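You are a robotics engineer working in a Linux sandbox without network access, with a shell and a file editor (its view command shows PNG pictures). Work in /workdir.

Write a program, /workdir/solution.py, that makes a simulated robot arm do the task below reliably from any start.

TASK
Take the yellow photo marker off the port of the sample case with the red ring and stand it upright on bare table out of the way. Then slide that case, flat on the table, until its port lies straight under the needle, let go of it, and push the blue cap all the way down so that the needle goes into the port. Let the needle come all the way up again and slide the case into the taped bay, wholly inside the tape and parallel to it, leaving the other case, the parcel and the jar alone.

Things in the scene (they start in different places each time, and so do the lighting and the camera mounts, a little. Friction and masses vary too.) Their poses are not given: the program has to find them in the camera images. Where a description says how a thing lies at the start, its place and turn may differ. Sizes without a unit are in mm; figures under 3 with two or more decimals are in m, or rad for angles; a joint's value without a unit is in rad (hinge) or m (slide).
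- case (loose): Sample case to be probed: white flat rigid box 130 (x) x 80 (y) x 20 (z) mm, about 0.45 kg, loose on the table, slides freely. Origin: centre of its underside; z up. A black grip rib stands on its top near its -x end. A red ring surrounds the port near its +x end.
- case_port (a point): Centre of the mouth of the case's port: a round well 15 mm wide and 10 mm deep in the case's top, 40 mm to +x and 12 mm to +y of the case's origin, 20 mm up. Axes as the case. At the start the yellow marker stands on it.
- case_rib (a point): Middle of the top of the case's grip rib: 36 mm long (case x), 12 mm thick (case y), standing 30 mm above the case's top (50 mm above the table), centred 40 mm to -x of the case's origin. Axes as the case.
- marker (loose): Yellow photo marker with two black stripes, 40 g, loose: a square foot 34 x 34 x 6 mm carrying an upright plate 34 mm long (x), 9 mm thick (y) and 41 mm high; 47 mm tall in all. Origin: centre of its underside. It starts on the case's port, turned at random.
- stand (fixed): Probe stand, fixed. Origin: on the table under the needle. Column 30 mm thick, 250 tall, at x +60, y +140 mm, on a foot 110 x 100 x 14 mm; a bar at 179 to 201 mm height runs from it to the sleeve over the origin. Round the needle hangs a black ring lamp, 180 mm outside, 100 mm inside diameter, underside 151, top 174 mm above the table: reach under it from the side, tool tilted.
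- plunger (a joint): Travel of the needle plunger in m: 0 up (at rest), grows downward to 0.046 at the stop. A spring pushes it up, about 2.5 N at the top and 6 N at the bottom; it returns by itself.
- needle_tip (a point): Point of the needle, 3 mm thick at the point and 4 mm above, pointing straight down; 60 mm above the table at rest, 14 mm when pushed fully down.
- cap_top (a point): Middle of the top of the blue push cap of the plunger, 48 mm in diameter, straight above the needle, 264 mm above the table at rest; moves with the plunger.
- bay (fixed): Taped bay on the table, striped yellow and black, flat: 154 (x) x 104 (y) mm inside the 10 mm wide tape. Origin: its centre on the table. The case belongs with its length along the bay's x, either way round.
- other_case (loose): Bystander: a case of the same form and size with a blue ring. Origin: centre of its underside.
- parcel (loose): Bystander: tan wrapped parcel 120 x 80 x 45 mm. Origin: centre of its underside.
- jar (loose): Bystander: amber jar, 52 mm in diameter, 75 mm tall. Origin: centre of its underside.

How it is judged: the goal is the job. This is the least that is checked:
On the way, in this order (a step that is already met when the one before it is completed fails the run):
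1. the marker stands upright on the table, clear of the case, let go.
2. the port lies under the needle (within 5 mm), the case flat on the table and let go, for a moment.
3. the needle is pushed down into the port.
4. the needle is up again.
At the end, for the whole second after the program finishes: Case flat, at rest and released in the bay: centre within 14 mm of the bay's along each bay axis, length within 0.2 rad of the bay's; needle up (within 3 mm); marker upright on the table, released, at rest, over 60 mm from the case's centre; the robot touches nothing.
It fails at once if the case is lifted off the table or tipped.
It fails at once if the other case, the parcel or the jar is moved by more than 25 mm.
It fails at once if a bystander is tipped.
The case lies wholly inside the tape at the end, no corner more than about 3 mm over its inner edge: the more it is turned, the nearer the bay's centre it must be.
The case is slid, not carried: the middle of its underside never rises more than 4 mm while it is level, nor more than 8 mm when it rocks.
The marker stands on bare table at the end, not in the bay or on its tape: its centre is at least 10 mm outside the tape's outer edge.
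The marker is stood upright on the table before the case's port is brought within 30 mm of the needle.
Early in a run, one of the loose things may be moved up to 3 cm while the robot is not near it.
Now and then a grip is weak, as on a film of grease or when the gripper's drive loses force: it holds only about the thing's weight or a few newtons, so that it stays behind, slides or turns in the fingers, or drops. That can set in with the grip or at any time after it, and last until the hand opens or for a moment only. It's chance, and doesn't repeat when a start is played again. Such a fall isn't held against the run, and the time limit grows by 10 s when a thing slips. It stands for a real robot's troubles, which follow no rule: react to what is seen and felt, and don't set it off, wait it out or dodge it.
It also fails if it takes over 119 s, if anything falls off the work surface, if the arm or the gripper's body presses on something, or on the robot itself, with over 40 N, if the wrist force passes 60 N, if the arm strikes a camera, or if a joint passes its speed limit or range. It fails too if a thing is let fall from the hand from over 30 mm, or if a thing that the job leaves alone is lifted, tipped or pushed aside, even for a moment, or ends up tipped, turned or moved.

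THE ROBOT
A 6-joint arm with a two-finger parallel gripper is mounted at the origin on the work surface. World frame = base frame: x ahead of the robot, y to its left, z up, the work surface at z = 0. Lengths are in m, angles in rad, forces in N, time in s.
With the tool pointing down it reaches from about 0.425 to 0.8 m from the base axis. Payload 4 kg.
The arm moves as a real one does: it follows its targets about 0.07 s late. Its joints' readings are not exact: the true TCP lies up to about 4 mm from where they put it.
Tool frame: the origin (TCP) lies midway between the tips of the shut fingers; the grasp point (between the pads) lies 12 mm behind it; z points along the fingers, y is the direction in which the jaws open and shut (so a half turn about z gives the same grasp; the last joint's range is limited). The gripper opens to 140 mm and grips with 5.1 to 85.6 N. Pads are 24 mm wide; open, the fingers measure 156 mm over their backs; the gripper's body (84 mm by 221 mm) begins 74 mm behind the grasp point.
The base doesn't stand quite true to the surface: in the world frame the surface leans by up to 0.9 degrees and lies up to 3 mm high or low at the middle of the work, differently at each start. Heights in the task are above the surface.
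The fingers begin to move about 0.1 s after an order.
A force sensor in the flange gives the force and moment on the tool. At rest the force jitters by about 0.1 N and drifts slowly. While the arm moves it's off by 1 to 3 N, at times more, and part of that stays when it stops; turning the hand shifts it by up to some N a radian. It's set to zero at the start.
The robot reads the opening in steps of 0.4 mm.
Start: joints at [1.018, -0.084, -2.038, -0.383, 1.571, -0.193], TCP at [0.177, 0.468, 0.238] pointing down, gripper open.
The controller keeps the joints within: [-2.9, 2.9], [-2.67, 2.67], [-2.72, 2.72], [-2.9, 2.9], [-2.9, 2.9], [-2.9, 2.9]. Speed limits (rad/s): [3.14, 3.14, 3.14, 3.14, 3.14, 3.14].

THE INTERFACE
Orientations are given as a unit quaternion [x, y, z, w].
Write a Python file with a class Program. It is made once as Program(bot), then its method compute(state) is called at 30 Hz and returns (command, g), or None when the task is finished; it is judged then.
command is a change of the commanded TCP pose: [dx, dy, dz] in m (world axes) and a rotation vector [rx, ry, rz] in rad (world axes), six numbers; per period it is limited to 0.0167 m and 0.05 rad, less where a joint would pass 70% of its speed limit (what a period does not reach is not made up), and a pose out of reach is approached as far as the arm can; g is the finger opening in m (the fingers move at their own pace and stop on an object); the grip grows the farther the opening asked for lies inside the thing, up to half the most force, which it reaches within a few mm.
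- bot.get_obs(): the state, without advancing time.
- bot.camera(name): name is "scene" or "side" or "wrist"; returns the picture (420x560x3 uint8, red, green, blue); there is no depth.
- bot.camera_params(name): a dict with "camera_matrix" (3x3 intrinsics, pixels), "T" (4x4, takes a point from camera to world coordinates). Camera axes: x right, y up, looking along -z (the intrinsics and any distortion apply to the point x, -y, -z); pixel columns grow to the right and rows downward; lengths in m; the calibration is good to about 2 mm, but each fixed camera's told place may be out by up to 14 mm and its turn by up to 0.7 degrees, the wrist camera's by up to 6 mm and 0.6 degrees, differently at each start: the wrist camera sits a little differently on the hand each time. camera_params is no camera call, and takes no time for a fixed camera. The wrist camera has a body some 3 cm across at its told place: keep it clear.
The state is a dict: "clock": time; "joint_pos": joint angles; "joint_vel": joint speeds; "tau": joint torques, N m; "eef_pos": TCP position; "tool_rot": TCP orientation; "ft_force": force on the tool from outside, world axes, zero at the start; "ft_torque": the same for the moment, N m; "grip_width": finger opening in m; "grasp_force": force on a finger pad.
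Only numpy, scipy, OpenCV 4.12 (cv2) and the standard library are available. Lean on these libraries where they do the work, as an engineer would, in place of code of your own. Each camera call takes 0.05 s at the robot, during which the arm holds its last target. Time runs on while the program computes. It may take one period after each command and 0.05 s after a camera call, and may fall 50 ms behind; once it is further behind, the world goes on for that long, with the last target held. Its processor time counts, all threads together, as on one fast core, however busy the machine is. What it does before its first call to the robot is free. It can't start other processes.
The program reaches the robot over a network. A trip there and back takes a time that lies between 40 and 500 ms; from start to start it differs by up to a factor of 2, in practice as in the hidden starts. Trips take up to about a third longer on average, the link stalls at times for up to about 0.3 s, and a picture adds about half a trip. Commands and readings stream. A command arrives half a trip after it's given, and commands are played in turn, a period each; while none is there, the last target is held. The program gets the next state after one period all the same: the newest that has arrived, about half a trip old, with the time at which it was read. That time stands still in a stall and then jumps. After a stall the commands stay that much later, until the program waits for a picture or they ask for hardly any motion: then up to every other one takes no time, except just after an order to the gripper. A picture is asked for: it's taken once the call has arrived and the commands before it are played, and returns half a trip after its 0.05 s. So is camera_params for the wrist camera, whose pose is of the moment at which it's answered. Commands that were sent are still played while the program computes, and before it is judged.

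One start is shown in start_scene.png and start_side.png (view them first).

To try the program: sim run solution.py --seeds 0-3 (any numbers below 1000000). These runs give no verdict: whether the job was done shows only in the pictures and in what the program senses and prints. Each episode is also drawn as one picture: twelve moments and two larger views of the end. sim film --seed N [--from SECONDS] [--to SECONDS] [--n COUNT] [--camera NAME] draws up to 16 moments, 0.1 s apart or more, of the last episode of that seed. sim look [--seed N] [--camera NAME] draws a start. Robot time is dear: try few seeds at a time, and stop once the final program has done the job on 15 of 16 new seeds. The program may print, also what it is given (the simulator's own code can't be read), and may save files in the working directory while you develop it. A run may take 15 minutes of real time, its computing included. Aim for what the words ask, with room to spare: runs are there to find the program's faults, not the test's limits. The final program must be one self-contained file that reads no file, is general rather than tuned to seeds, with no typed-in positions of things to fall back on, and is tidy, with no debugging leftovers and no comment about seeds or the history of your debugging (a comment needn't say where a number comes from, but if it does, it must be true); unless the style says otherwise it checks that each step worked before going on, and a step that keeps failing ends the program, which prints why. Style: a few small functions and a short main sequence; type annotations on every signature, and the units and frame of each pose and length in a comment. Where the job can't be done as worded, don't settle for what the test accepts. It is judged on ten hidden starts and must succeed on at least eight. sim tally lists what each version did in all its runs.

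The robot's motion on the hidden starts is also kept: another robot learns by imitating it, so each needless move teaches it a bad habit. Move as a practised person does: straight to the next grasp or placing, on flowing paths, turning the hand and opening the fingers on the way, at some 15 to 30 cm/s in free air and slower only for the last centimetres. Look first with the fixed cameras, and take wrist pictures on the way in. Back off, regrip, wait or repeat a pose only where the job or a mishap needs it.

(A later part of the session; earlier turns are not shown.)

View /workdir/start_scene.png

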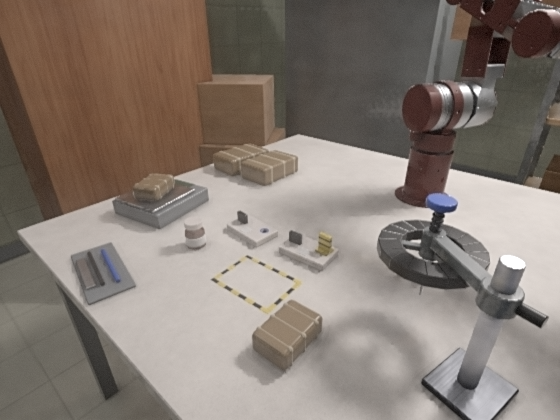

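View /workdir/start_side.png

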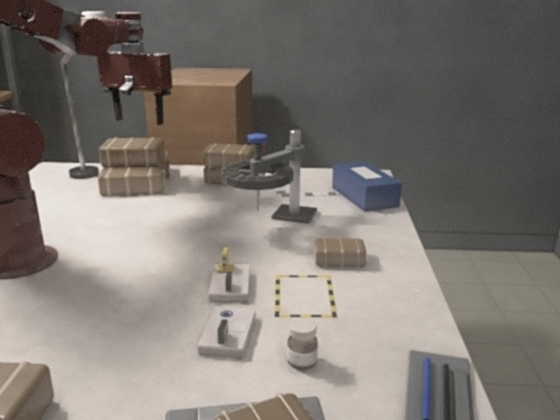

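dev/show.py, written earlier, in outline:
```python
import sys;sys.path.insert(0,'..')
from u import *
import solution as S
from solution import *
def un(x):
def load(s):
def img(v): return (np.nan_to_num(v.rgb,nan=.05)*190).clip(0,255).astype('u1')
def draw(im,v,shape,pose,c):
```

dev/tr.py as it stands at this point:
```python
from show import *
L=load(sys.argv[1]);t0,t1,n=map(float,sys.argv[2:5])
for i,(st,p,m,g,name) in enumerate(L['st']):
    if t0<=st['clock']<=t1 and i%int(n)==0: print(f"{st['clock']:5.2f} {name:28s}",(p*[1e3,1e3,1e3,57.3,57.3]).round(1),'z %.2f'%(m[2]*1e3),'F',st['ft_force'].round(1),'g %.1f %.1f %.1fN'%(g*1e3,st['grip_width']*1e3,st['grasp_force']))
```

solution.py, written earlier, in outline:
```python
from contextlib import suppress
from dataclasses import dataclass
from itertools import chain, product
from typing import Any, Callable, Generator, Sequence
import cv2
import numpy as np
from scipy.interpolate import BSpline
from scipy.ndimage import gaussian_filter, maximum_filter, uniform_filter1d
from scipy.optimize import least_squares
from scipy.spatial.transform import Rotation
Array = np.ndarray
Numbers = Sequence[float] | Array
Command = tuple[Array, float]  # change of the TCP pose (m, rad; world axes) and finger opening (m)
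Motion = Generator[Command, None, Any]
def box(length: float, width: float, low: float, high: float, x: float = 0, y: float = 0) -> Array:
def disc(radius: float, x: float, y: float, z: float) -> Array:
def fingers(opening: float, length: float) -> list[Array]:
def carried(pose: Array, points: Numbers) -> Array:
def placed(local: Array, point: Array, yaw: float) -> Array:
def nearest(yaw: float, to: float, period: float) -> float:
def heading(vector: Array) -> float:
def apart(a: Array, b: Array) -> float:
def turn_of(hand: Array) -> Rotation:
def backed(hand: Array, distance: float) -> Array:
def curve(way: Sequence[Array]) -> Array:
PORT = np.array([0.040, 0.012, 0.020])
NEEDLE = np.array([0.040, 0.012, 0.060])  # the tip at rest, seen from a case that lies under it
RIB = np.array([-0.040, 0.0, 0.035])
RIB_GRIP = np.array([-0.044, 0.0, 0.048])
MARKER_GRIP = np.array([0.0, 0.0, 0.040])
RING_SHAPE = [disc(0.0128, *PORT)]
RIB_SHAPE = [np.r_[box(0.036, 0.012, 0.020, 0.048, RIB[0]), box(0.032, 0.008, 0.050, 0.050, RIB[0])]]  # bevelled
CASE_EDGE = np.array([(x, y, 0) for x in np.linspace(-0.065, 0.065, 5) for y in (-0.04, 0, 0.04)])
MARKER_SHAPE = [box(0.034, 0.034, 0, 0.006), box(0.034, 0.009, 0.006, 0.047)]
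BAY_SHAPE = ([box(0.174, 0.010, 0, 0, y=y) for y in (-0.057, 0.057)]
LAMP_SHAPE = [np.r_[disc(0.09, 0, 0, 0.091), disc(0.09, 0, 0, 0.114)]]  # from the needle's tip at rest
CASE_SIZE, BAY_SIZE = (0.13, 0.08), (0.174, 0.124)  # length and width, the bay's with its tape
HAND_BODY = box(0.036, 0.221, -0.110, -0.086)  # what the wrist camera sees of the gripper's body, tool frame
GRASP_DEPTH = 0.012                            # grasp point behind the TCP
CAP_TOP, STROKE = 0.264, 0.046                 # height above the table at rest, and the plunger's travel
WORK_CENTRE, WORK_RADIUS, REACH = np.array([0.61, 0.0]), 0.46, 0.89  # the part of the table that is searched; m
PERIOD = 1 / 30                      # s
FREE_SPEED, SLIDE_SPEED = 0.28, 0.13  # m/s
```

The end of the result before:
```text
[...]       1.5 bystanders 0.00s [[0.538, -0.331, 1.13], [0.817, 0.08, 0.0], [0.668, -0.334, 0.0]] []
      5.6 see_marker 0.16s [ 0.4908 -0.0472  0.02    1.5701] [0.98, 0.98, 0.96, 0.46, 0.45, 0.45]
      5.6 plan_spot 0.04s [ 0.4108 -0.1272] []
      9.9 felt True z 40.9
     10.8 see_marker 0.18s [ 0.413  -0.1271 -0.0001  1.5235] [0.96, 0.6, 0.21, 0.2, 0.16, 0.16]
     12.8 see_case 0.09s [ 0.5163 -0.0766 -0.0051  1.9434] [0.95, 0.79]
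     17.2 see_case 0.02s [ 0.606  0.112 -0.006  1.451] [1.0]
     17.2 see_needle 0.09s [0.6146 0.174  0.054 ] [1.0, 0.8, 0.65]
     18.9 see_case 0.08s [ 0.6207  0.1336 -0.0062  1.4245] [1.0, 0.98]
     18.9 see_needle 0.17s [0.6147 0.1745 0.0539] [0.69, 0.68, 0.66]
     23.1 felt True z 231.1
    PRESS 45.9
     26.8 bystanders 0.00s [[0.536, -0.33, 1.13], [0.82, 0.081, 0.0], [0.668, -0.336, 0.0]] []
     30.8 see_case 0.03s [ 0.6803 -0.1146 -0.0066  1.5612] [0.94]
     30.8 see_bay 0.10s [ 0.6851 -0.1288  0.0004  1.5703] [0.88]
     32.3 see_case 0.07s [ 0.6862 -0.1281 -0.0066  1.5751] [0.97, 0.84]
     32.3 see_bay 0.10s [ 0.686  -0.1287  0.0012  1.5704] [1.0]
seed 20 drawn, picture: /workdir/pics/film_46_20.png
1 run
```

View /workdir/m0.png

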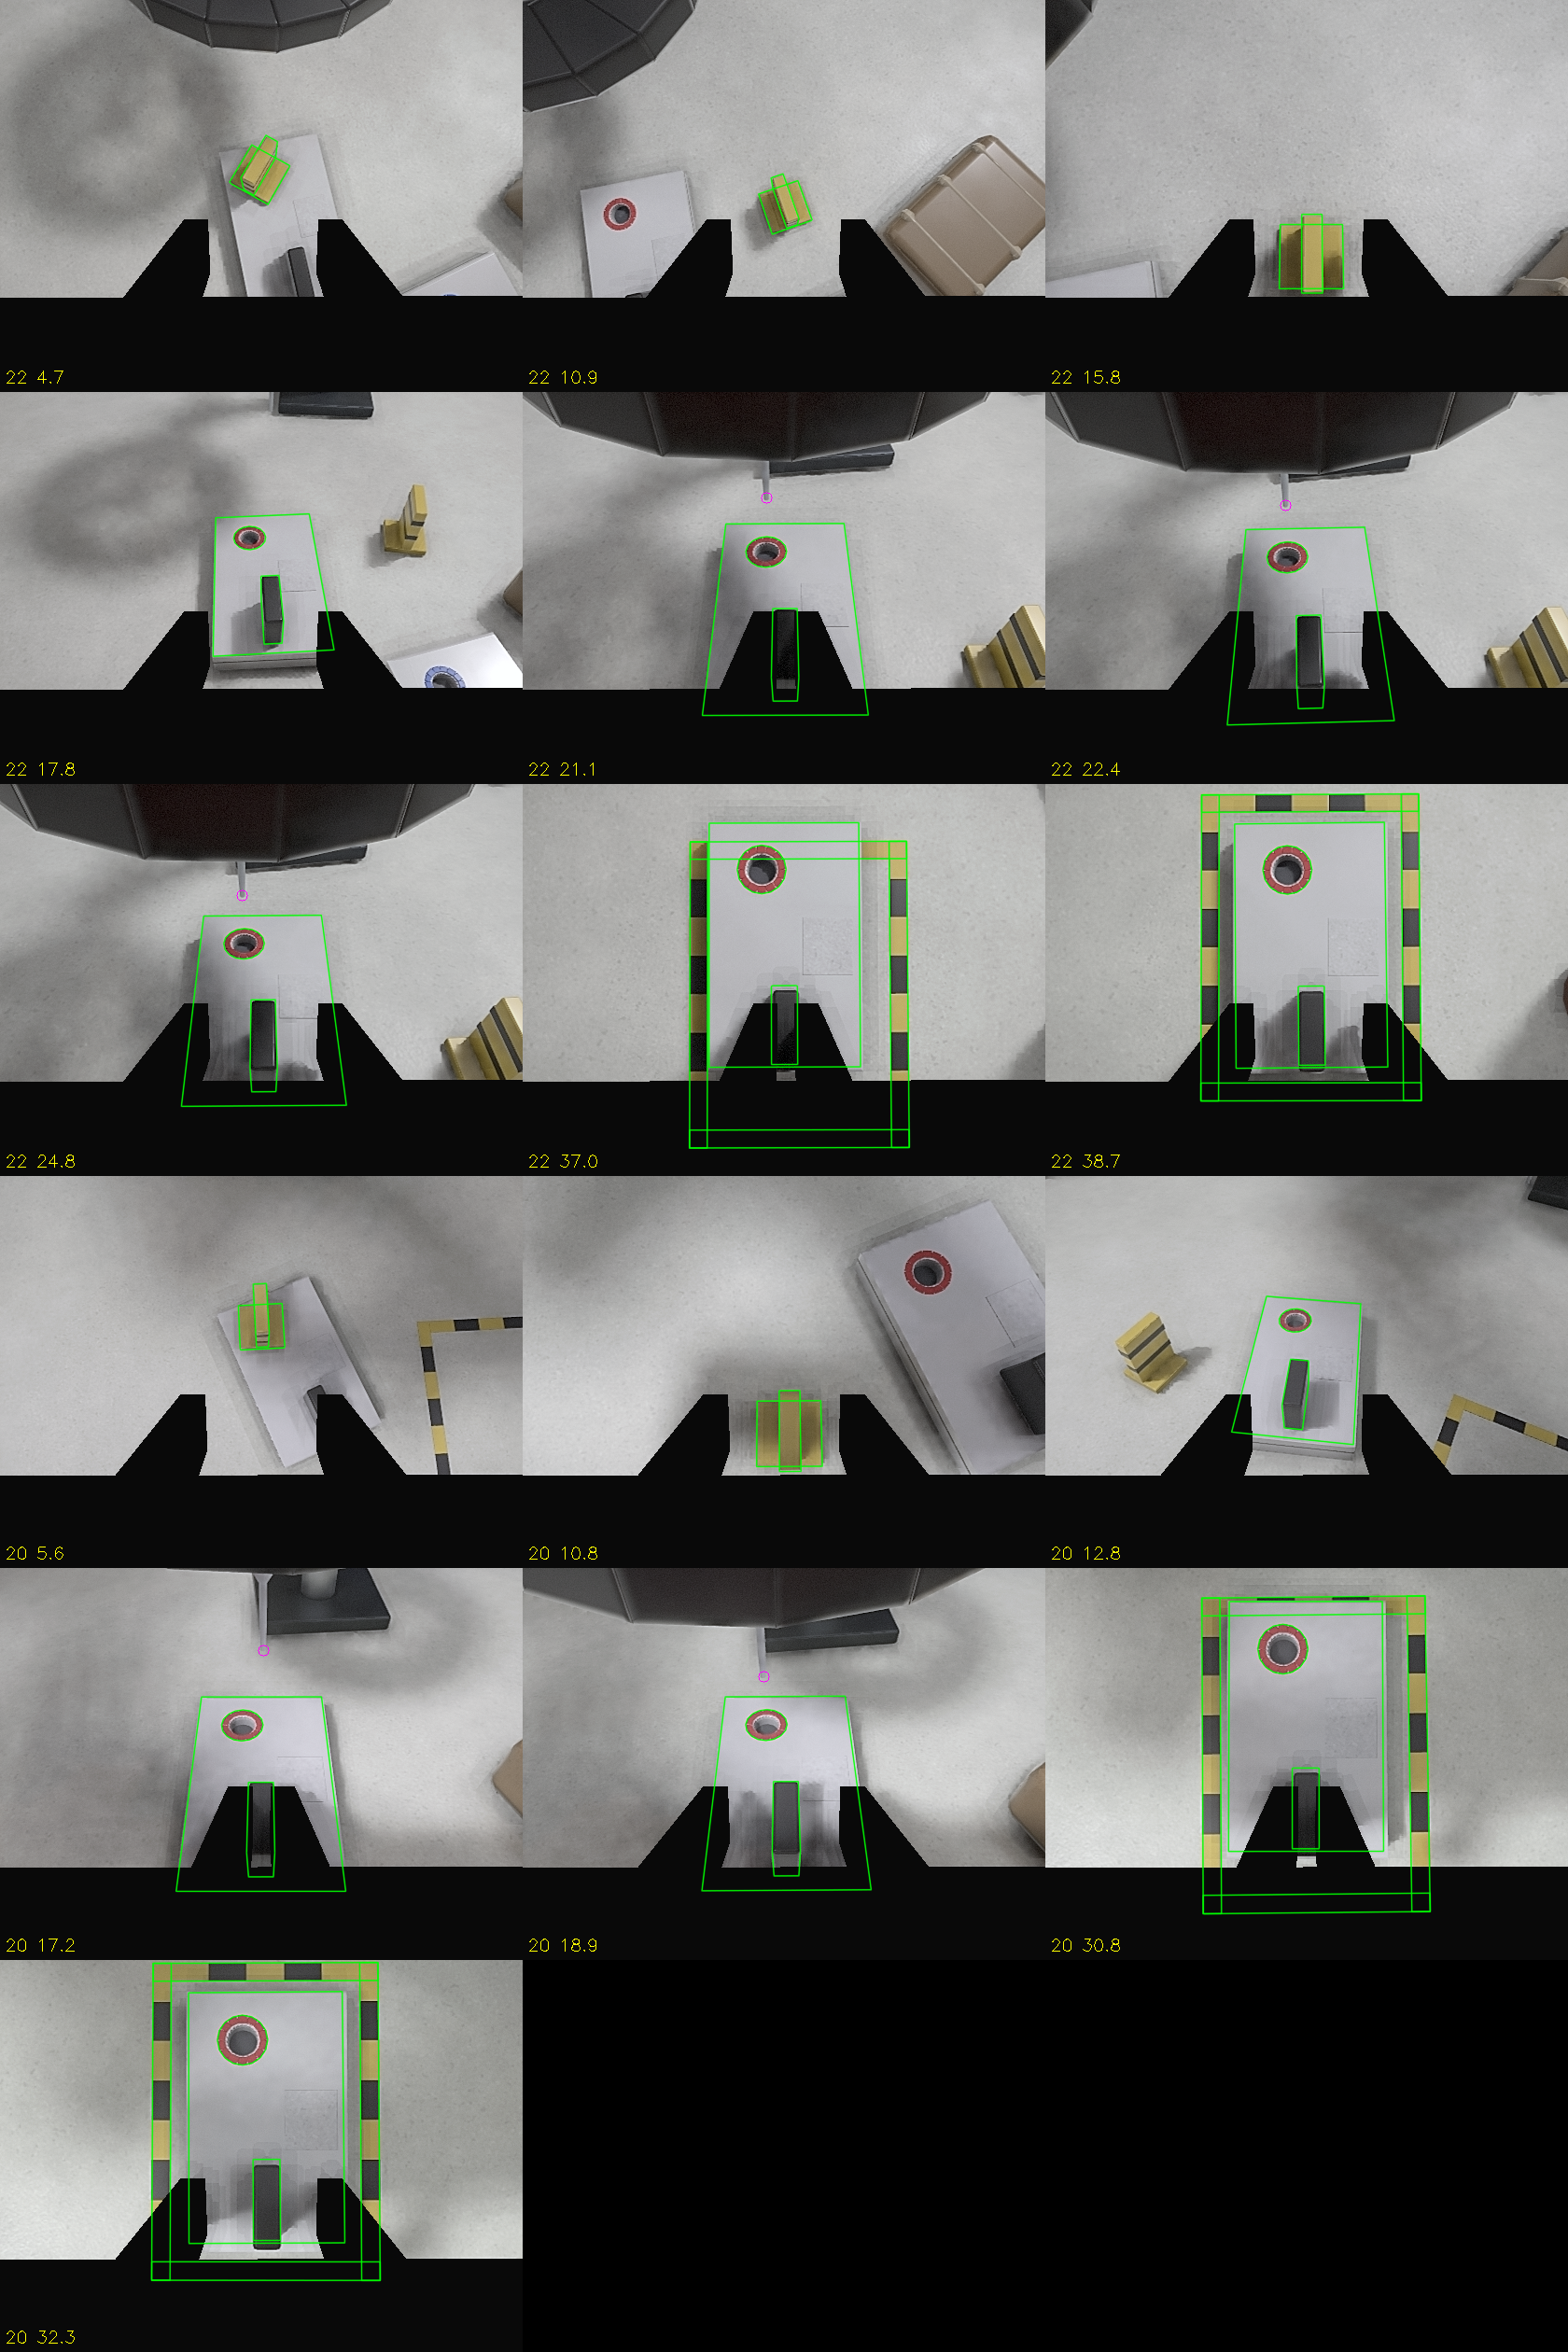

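```bash
cd /workdir/dev && cat > t16.py <<'E'
from show import *
for s in sys.argv[1:]:
    L=load(s);v=np.array([np.abs(x[0]['joint_vel']) for x in L['st']]);q=np.array([x[0]['joint_pos'] for x in L['st']]);i=v.max(1).argmax()
    print(s,'t %.1f'%L['st'][i][0]['clock'],L['st'][i][4],(v[i]/3.14).round(2),'q',q[i].round(2),'| min',q.min(0).round(2),'max',q.max(0).round(2))
E
python3 t16.py 20 21 22 1 2 3 4 5 6 7 8 9 10 11 12 13 14; python3 tr.py 20 10.8 14 3
```

View /workdir/pics/film_46_20.png

```text
20 t 12.2 reach_rib/move [0.07 0.39 0.67 0.48 0.02 0.16] q [-0.64  0.74 -1.21  0.34  1.96 -2.73] | min [-0.74 -0.41 -2.36 -0.88  1.57 -2.82] max [ 1.02  1.02 -0.71  0.67  2.46 -0.19]
21 t 11.3 clear_marker/move [0.11 0.41 0.06 0.5  0.01 0.12] q [-0.35  0.19 -2.52 -0.99  1.98 -1.9 ] | min [-0.82 -0.4  -2.61 -1.33  1.57 -2.16] max [ 1.02  0.86 -1.38 -0.01  2.46 -0.19]
22 t 5.9 clear_marker/move [0.05 0.16 0.08 0.43 0.01 0.29] q [-0.37  0.34 -2.3  -1.12  2.01 -1.5 ] | min [-0.81 -0.37 -2.35 -1.48  1.57 -2.52] max [ 1.02  0.8  -1.44  0.15  2.45 -0.19]
1 t 11.5 reach_rib/move [0.02 0.31 0.5  0.42 0.1  0.15] q [-0.72  0.52 -1.65 -0.01  2.08 -2.51] | min [-0.82 -0.36 -2.37 -0.89  1.57 -2.6 ] max [ 1.02  0.72 -1.31  0.27  2.46 -0.19]
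2 t 25.4 press_cap/move [0.04 0.18 0.04 0.38 0.04 0.06] q [-0.37  0.49 -1.87 -0.46  2.41 -2.02] | min [-0.78 -0.36 -2.44 -1.15  1.57 -2.51] max [ 1.02  0.87 -1.37  0.01  2.46 -0.19]
3 t 12.2 reach_rib/move [0.16 0.24 0.1  0.4  0.05 0.13] q [-0.43  0.25 -2.47 -0.97  2.   -1.97] | min [-0.89 -0.37 -2.49 -1.18  1.57 -2.45] max [ 1.02  0.71 -1.58  0.01  2.46 -0.19]
4 t 11.9 reach_rib/move [0.12 0.13 0.13 0.42 0.04 0.11] q [-0.52  0.28 -2.34 -0.82  1.98 -2.08] | min [-0.82 -0.39 -2.38 -1.02  1.57 -2.37] max [ 1.02  0.77 -1.59 -0.04  2.46 -0.19]
5 t 6.9 clear_marker/move [0.06 0.29 0.11 0.53 0.   0.31] q [-0.64  0.25 -2.59 -1.29  2.01 -1.53] | min [-1.02 -0.42 -2.63 -1.7   1.57 -2.47] max [ 1.02  0.87 -1.35  0.01  2.46 -0.19]
6 t 12.0 reach_rib/move [0.16 0.23 0.16 0.49 0.06 0.21] q [-0.38  0.23 -2.48 -0.97  2.01 -1.95] | min [-0.72 -0.36 -2.52 -1.24  1.57 -2.54] max [ 1.02  0.85 -1.37  0.17  2.46 -0.19]
7 t 10.7 reach_rib/move [0.2  0.34 0.06 0.5  0.06 0.23] q [-0.23  0.25 -2.6  -1.19  2.03 -1.77] | min [-0.83 -0.35 -2.61 -1.47  1.57 -2.53] max [ 1.02  0.7  -1.58  0.1   2.46 -0.19]
8 t 6.9 clear_marker/move [0.05 0.18 0.13 0.43 0.   0.3 ] q [-0.6   0.37 -2.32 -1.13  2.01 -1.57] | min [-0.94 -0.37 -2.5  -1.45  1.57 -2.4 ] max [ 1.02  0.8  -1.67 -0.07  2.46 -0.19]
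9 t 11.6 reach_rib/move [0.05 0.27 0.45 0.39 0.11 0.16] q [-0.69  0.47 -1.78 -0.16  2.14 -2.38] | min [-0.73 -0.35 -2.43 -1.53  1.57 -2.49] max [ 1.02  0.86 -1.35  0.14  2.46 -0.19]
10 t 11.6 reach_rib/move [0.   0.04 0.41 0.46 0.12 0.05] q [-0.95  0.29 -2.08 -0.38  1.88 -2.53] | min [-0.95 -0.41 -2.35 -1.05  1.57 -2.64] max [ 1.02  0.71 -1.42  0.25  2.46 -0.19]
11 t 6.0 clear_marker/move [0.06 0.16 0.12 0.4  0.01 0.29] q [-0.44  0.39 -2.22 -1.03  2.01 -1.61] | min [-0.85 -0.4  -2.5  -1.34  1.57 -2.38] max [ 1.02  0.76 -1.57 -0.04  2.46 -0.19]
12 t 6.7 clear_marker/move [0.06 0.12 0.17 0.37 0.04 0.21] q [-0.67  0.21 -2.27 -0.73  1.97 -2.04] | min [-1.04 -0.39 -2.35 -1.01  1.57 -2.43] max [ 1.02  0.84 -1.37  0.03  2.46 -0.19]
13 t 10.6 reach_rib/move [0.18 0.28 0.06 0.4  0.06 0.13] q [-0.41  0.21 -2.52 -0.99  2.   -1.95] | min [-0.97 -0.4  -2.53 -1.22  1.57 -2.3 ] max [ 1.02  0.84 -1.43  0.03  2.46 -0.19]
14 t 13.9 reach_rib/move [0.04 0.31 0.55 0.44 0.06 0.18] q [-0.68  0.57 -1.61 -0.04  2.11 -2.45] | min [-0.8  -0.36 -2.43 -1.3   1.57 -2.58] max [ 1.02  0.84 -1.13  0.33  2.46 -0.19]
10.85 reach_rib/move               [ 410.8 -127.4   39.1   87.    25. ] z 38.43 F [-1.2 -1.4  1.3] g 56.0 55.8 0.0N
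10.98 reach_rib/move               [ 410.9 -129.4   43.4   87.1   25. ] z 38.42 F [-1.4 -1.2  1. ] g 56.0 55.8 0.0N
11.07 reach_rib/move               [ 412.8 -135.3   55.9   87.5   25.4] z 38.44 F [-1.1 -1.4  1.2] g 56.0 55.8 0.0N
11.19 reach_rib/move               [ 421.  -144.    73.5   89.2   26.8] z 38.38 F [-1.2 -1.7  1.7] g 56.0 55.8 0.0N
11.28 reach_rib/move               [ 435.9 -151.2   87.2   92.2   29.4] z 38.51 F [-1.5 -1.   0.8] g 56.0 55.8 0.0N
11.33 reach_rib/move               [ 453.7 -155.6   94.6   95.8   32.3] z 41.11 F [-2.  -0.2  0.1] g 56.0 55.8 0.0N
11.50 reach_rib/move               [ 472.5 -158.2   97.8   99.5   35.5] z 65.34 F [-2.  -1.   0.6] g 56.0 55.8 0.0N
11.58 reach_rib/move               [ 491.5 -159.6   98.7  103.2   38.6] z 81.08 F [-1.3 -2.4  3.5] g 56.0 55.8 0.0N
11.68 reach_rib/move               [ 510.5 -160.7   98.5  107.    41.8] z 93.10 F [-1.8 -3.6  2.3] g 56.0 55.8 0.0N
11.80 reach_rib/move               [ 529.1 -161.7   98.   110.7   44.8] z 97.12 F [-2.1 -0.9  2.5] g 56.0 55.8 0.0N
11.89 reach_rib/move               [ 545.5 -162.6   97.1  113.9   47.5] z 97.68 F [-1.4 -1.1  1.6] g 56.0 55.8 0.0N
11.99 reach_rib/move               [ 557.4 -163.2   95.7  116.2   49.5] z 97.08 F [-2.5 -3.5  1.1] g 56.0 55.8 0.0N
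12.09 reach_rib/move               [ 564.  -163.6   93.9  117.6   50.6] z 96.24 F [-2.1 -2.7  2.7] g 56.0 55.8 0.0N
12.16 reach_rib/move               [ 566.2 -163.7   92.5  118.    51. ] z 95.44 F [-0.2 -3.2  1.3] g 56.0 55.8 0.0N
12.28 reach_rib/move               [ 566.4 -163.7   92.1  118.    51. ] z 92.99 F [-0.7 -4.8  1.7] g 56.0 55.8 0.0N
12.39 reach_rib/look/wait          [ 566.4 -163.7   92.1  118.    51. ] z 89.64 F [-0.5 -3.9  1.4] g 56.0 55.8 0.0N
12.87 reach_rib/move               [ 566.3 -163.7   92.   118.    51. ] z 91.32 F [-1.8 -4.   1.5] g 56.0 55.8 0.0N
12.96 reach_rib/move               [ 564.4 -162.    89.8  117.5   51. ] z 91.52 F [-1.3 -3.9  1.7] g 56.0 55.8 0.0N
13.07 reach_rib/move               [ 558.1 -155.9   82.3  115.9   51. ] z 91.74 F [-1.3 -3.8  1.5] g 56.0 55.8 0.0N
13.13 reach_rib/move               [ 549.4 -146.1   71.   113.8   51. ] z 91.81 F [-1.7 -3.9  1.3] g 34.0 55.8 0.0N
13.24 reach_rib/move               [ 541.3 -134.8   59.1  112.3   51. ] z 91.50 F [-0.8 -4.6  2.6] g 34.0 55.8 0.0N
13.33 reach_rib/move               [ 535.6 -124.7   49.3  111.5   51. ] z 87.67 F [-0.3 -5.   3.1] g 34.0 55.8 0.0N
13.42 reach_rib/move               [ 533.  -119.    44.2  111.4   51. ] z 80.18 F [-0.9 -5.4  3.5] g 34.0 55.8 0.0N
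13.47 reach_rib/move               [ 532.4 -117.6   42.9  111.4   51. ] z 74.62 F [-1.1 -5.4  2.8] g 34.0 55.8 0.0N
13.66 bring/grip/wait              [ 532.4 -117.5   42.9  111.4   51. ] z 52.94 F [-1.5 -3.8  1.1] g 11.5 35.0 0.0N
13.77 bring/grip/wait              [ 532.4 -117.5   42.9  111.4   51. ] z 47.83 F [-0.7 -4.2  2. ] g 11.5 33.9 0.0N
13.87 bring/grip/wait              [ 532.4 -117.5   42.9  111.4   51. ] z 44.79 F [-1.5 -3.4  0.5] g 11.5 33.9 0.0N
13.93 bring/grip/wait              [ 532.4 -117.5   42.9  111.4   51. ] z 43.18 F [-1.6 -3.3  0.4] g 11.5 33.9 0.0N
```

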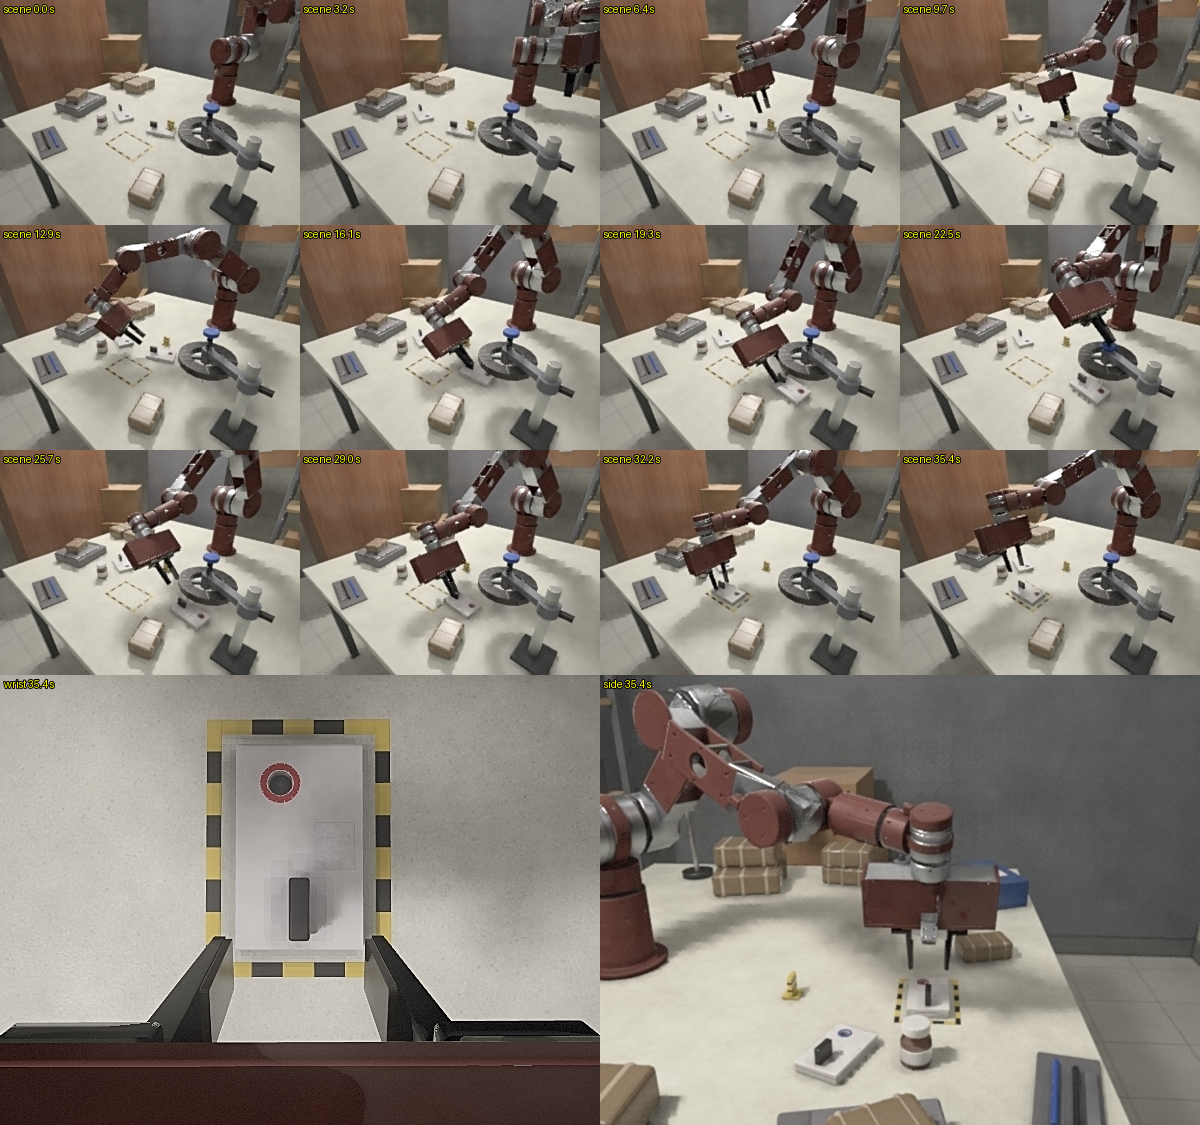

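```bash
cd /workdir/dev && cat ik.py kin.py; cat tv.py | head -40
```

```text
from u import *
from kin import fk
from scipy.optimize import least_squares
P=[0.3015,0.3155,0.3128,0.0957,0.2271,0.2605,np.pi]
def rot(yaw,tilt): return R.from_euler('ZYX',[yaw,-tilt,np.pi])
def ik(p,r):
    def res(q):
        x,rr,_,_=fk(q,P);return np.r_[x-p,.2*(rr*r.inv()).as_rotvec()]
    s=least_squares(res,[-.3,.5,-2,-.5,1.8,-2]);q=s.x;w=fk(q,P)[3]
    j4=w-(R.from_euler('z',q[0])*R.from_euler('y',q[1]-q[2]+q[3])).apply([0,P[3],P[4]])
    return q,np.hypot(*j4[:2]),j4[2],s.cost>1e-9
def show(p,y,t):
    q,r,z,bad=ik(np.array(p),rot(np.radians(y),np.radians(t)));print(p,y,t,q.round(2),'j4 r,z',round(r,3),round(z,3),'BAD'*int(bad))
if __name__=='__main__':
  show([.425,0,.02],90,0)
  for p in([.44,-.08,.045],[.45,0,.045],[.58,-.08,.045]):
    for y in(40,60,90,120,135,150):
        for t in(20,35): show(p,y,t)
  for p in([.43,-.17,.04],[.57,-.17,.04],[.45,-.05,.04],[.43,-.23,.09]):
    for y in(55,80,100,110): show(p,y,52)
  for p in([.48,.22,.04],[.48,.3,.29],[.48,.17,.29],[.6,.1,.04]):
    for y in(70,85,100): show(p,y,52)
  for p in([.5,-.36,.04],[.7,-.18,.04]):
    for y in(70,100,110):
      for t in (0,20): show(p,y,t)
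from u import *
from scipy.optimize import least_squares
def fk(q,p):
    d1,a2,a3,d4,d5,d6,o6=p
    r=R.from_euler('z',q[0]); x=np.array([0,0,d1])
    r=r*R.from_euler('y',q[1]); x=x+r.apply([0,0,a2]); el=x
    r=r*R.from_euler('y',-q[2]); x=x+r.apply([0,0,a3])
    r=r*R.from_euler('y',q[3]); x=x+r.apply([0,d4,d5]); w=x
    r=r*R.from_euler('z',S5*(q[4]-np.pi/2)); x=x+r.apply([d6,0,0])
    r=r*R.from_euler('y',np.pi/2)*R.from_euler('z',q[5]+o6)
    return x,r,el,w
S5=1
if __name__=='__main__':
  log,pics=pickle.load(open('../data/p1.pkl','rb'))
  L=[l[0] for l in log[::6]]
  for S5 in(1,-1):
   for o in (0,1.57,3.14,-1.57):
    def res(p):
        o=[]
        for s in L:
            x,r,_,_=fk(s['joint_pos'],p);o+=[x-s['eef_pos'],.2*(r*R.from_quat(s['tool_rot']).inv()).as_rotvec()]
        return np.concatenate(o)
    r=least_squares(res,[.3,.4,.4,.1,.1,.3,o]);print(S5,r.x,np.abs(r.fun).max())
import sys;sys.path.insert(0,'..')
from u import *
from solution import *
import time
cv2.setNumThreads(1)
fs=sorted(glob.glob('../data/s0*.pkl'))
out=[]
under=lambda tip:placed(NEEDLE,tip,heading(tip)+1.15)
def fp(im,f,c):
    P=lambda p:((np.array(p)-(.3,.45))*(500,-500)).astype('i4')
    if f[5]: cv2.circle(im,P(f[:2]).tolist(),int(f[5]*500),c,1)
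    else: cv2.polylines(im,[P(carried(np.r_[f[:2],0,f[2]],box(2*f[3],2*f[4],0,0)[[0,2,6,4]])[:,:2])],True,c,1)
for f in fs:
    d=pickle.load(open(f,'rb'));t=time.process_time()
    views=[View(d[n][0],d[n][1]['camera_matrix'],d[n][1]['T']) for n in('scene','side')]
    tip = np.append(locate(views, "blue", CAP_TOP - 0.006, (0.044, 0.044))[:2], .06)
    marker = np.r_[locate(views, "yellow", 0.04, (0.026, 0.026))[:2], PORT[2], 0]
    bay = locate(views, "yellowish", 0, (0.174, 0.124), rim=0.01)
    bay[3] = nearest(bay[3], under(tip)[3], np.pi)
    case=case_at(views,marker);places=[locate(views,*p) for p in PATCHES];things=bystanders(places,case_at(views,places[0],carried(case,RIB))[3]);t1=time.process_time()
    spot=plan_spot(case,under(tip),bay,things);t2=time.process_time()
    things.append(footprint(np.r_[spot,0,0],radius=.024))
    im=ortho(*d['scene'],z=0.025,x0=.3,x1=.9,y0=-.45,y1=.45,res=.002)
    g=[]
    for r,c in((plan_slide(case,under(tip),things),(255,0,0)),(plan_slide(under(tip),bay,things),(0,140,0))):
        for p in list(r[::16])+[r[-1]]: fp(im,footprint(p,.13,.08),c)
        g.append(round(min(clearance(carried(p,CASE_EDGE),things).min() for p in r),3))
    for x in things+[footprint(np.r_[tip,0],radius=.09)]: fp(im,x,(0,0,255))
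    print(f[-7:-4],round(t1-t,2),round(t2-t1,2),spot,apart(spot,marker),g)
    out.append(im)
out+=[im*0]*2
cv2.imwrite('../m0.png',np.vstack([np.hstack(out[i:i+6]) for i in range(0,18,6)])[...,::-1])
```

```bash
cd /workdir/dev && cat > t17.py <<'E'
from ik import *
import sys;sys.path.insert(0,'..')
import solution as S
for c in([.516,-.076],[.57,-.03],[.57,-.085],[.57,-.14],[.5,-.14],[.44,-.14],[.44,-.03]):
  for y in(55,100,108,116,122):
    o=f'{c} {y:3d}: '
    for t in(51,42,33):
        h=S.backed(S.on_rib(np.r_[c,0,np.radians(y)],np.radians(t)),.07);r=S.turn_of(h)
        q,rr,z,bad=ik(h[:3]+r.apply([0,0,.012]),r);o+=f'| t{t} q3 {q[2]:5.2f} q6 {q[5]:5.2f} '+('BAD' if bad else '   ')
    print(o)
E
python3 t17.py
```

```text
[0.516, -0.076]  55: | t51 q3 -2.32 q6 -2.07    | t42 q3 -2.36 q6 -1.91    | t33 q3 -2.38 q6 -1.77    
[0.516, -0.076] 100: | t51 q3 -1.23 q6 -2.67    | t42 q3 -1.46 q6 -2.57    | t33 q3 -1.65 q6 -2.47    
[0.516, -0.076] 108: | t51 q3 -1.03 q6 -2.74    | t42 q3 -1.30 q6 -2.65    | t33 q3 -1.52 q6 -2.57    
[0.516, -0.076] 116: | t51 q3 -0.81 q6 -2.81    | t42 q3 -1.14 q6 -2.73    | t33 q3 -1.41 q6 -2.66    
[0.516, -0.076] 122: | t51 q3 -0.62 q6 -2.86    | t42 q3 -1.03 q6 -2.79    | t33 q3 -1.32 q6 -2.73    
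[0.57, -0.03]  55: | t51 q3 -2.31 q6 -1.85    | t42 q3 -2.32 q6 -1.71    | t33 q3 -2.30 q6 -1.60    
[0.57, -0.03] 100: | t51 q3 -1.15 q6 -2.58    | t42 q3 -1.37 q6 -2.47    | t33 q3 -1.54 q6 -2.36    
[0.57, -0.03] 108: | t51 q3 -0.89 q6 -2.66    | t42 q3 -1.18 q6 -2.56    | t33 q3 -1.40 q6 -2.47    
[0.57, -0.03] 116: | t51 q3 -0.58 q6 -2.74    | t42 q3 -0.98 q6 -2.65    | t33 q3 -1.26 q6 -2.57    
[0.57, -0.03] 122: | t51 q3 -0.21 q6 -2.79    | t42 q3 -0.83 q6 -2.72    | t33 q3 -1.15 q6 -2.64    
[0.57, -0.085]  55: | t51 q3 -2.18 q6 -1.96    | t42 q3 -2.21 q6 -1.82    | t33 q3 -2.21 q6 -1.70    
[0.57, -0.085] 100: | t51 q3 -0.94 q6 -2.63    | t42 q3 -1.21 q6 -2.53    | t33 q3 -1.42 q6 -2.43    
[0.57, -0.085] 108: | t51 q3 -0.64 q6 -2.71    | t42 q3 -1.01 q6 -2.62    | t33 q3 -1.28 q6 -2.54    
[0.57, -0.085] 116: | t51 q3 -0.06 q6 -2.79    | t42 q3 -0.80 q6 -2.71    | t33 q3 -1.13 q6 -2.63    
[0.57, -0.085] 122: | t51 q3  0.00 q6 -2.82 BAD| t42 q3 -0.62 q6 -2.77    | t33 q3 -1.03 q6 -2.71    
[0.57, -0.14]  55: | t51 q3 -2.02 q6 -2.05    | t42 q3 -2.07 q6 -1.91    | t33 q3 -2.09 q6 -1.79    
[0.57, -0.14] 100: | t51 q3 -0.67 q6 -2.68    | t42 q3 -1.02 q6 -2.59    | t33 q3 -1.27 q6 -2.50    
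[0.57, -0.14] 108: | t51 q3 -0.11 q6 -2.76    | t42 q3 -0.80 q6 -2.68    | t33 q3 -1.12 q6 -2.60    
[0.57, -0.14] 116: | t51 q3 -0.00 q6 -2.81 BAD| t42 q3 -0.53 q6 -2.76    | t33 q3 -0.97 q6 -2.69    
[0.57, -0.14] 122: | t51 q3  0.00 q6 -2.85 BAD| t42 q3 -0.24 q6 -2.82    | t33 q3 -0.86 q6 -2.76    
[0.5, -0.14]  55: | t51 q3 -2.15 q6 -2.20    | t42 q3 -2.23 q6 -2.05    | t33 q3 -2.27 q6 -1.91    
[0.5, -0.14] 100: | t51 q3 -1.06 q6 -2.74    | t42 q3 -1.33 q6 -2.65    | t33 q3 -1.54 q6 -2.56    
[0.5, -0.14] 108: | t51 q3 -0.84 q6 -2.80    | t42 q3 -1.17 q6 -2.73    | t33 q3 -1.43 q6 -2.65    
[0.5, -0.14] 116: | t51 q3 -0.60 q6 -2.87    | t42 q3 -1.02 q6 -2.81    | t33 q3 -1.32 q6 -2.74    
[0.5, -0.14] 122: | t51 q3 -0.37 q6 -2.91    | t42 q3 -0.91 q6 -2.86    | t33 q3 -1.24 q6 -2.81    
[0.44, -0.14]  55: | t51 q3 -2.24 q6 -2.33    | t42 q3 -2.33 q6 -2.18    | t33 q3 -2.40 q6 -2.03    
[0.44, -0.14] 100: | t51 q3 -1.30 q6 -2.79    | t42 q3 -1.53 q6 -2.70    | t33 q3 -1.74 q6 -2.62    
[0.44, -0.14] 108: | t51 q3 -1.14 q6 -2.85    | t42 q3 -1.41 q6 -2.78    | t33 q3 -1.64 q6 -2.71    
[0.44, -0.14] 116: | t51 q3 -0.99 q6 -2.91    | t42 q3 -1.29 q6 -2.85    | t33 q3 -1.55 q6 -2.80    
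[0.44, -0.14] 122: | t51 q3 -0.88 q6 -2.95    | t42 q3 -1.21 q6 -2.90    | t33 q3 -1.49 q6 -2.86    
[0.44, -0.03]  55: | t51 q3 -2.58 q6 -2.19    | t42 q3 -2.64 q6 -2.01    | t33 q3 -2.67 q6 -1.84    
[0.44, -0.03] 100: | t51 q3 -1.65 q6 -2.69    | t42 q3 -1.83 q6 -2.59    | t33 q3 -1.99 q6 -2.48    
[0.44, -0.03] 108: | t51 q3 -1.49 q6 -2.75    | t42 q3 -1.70 q6 -2.67    | t33 q3 -1.89 q6 -2.58    
[0.44, -0.03] 116: | t51 q3 -1.35 q6 -2.82    | t42 q3 -1.58 q6 -2.74    | t33 q3 -1.79 q6 -2.66    
[0.44, -0.03] 122: | t51 q3 -1.24 q6 -2.86    | t42 q3 -1.49 q6 -2.79    | t33 q3 -1.72 q6 -2.73
```

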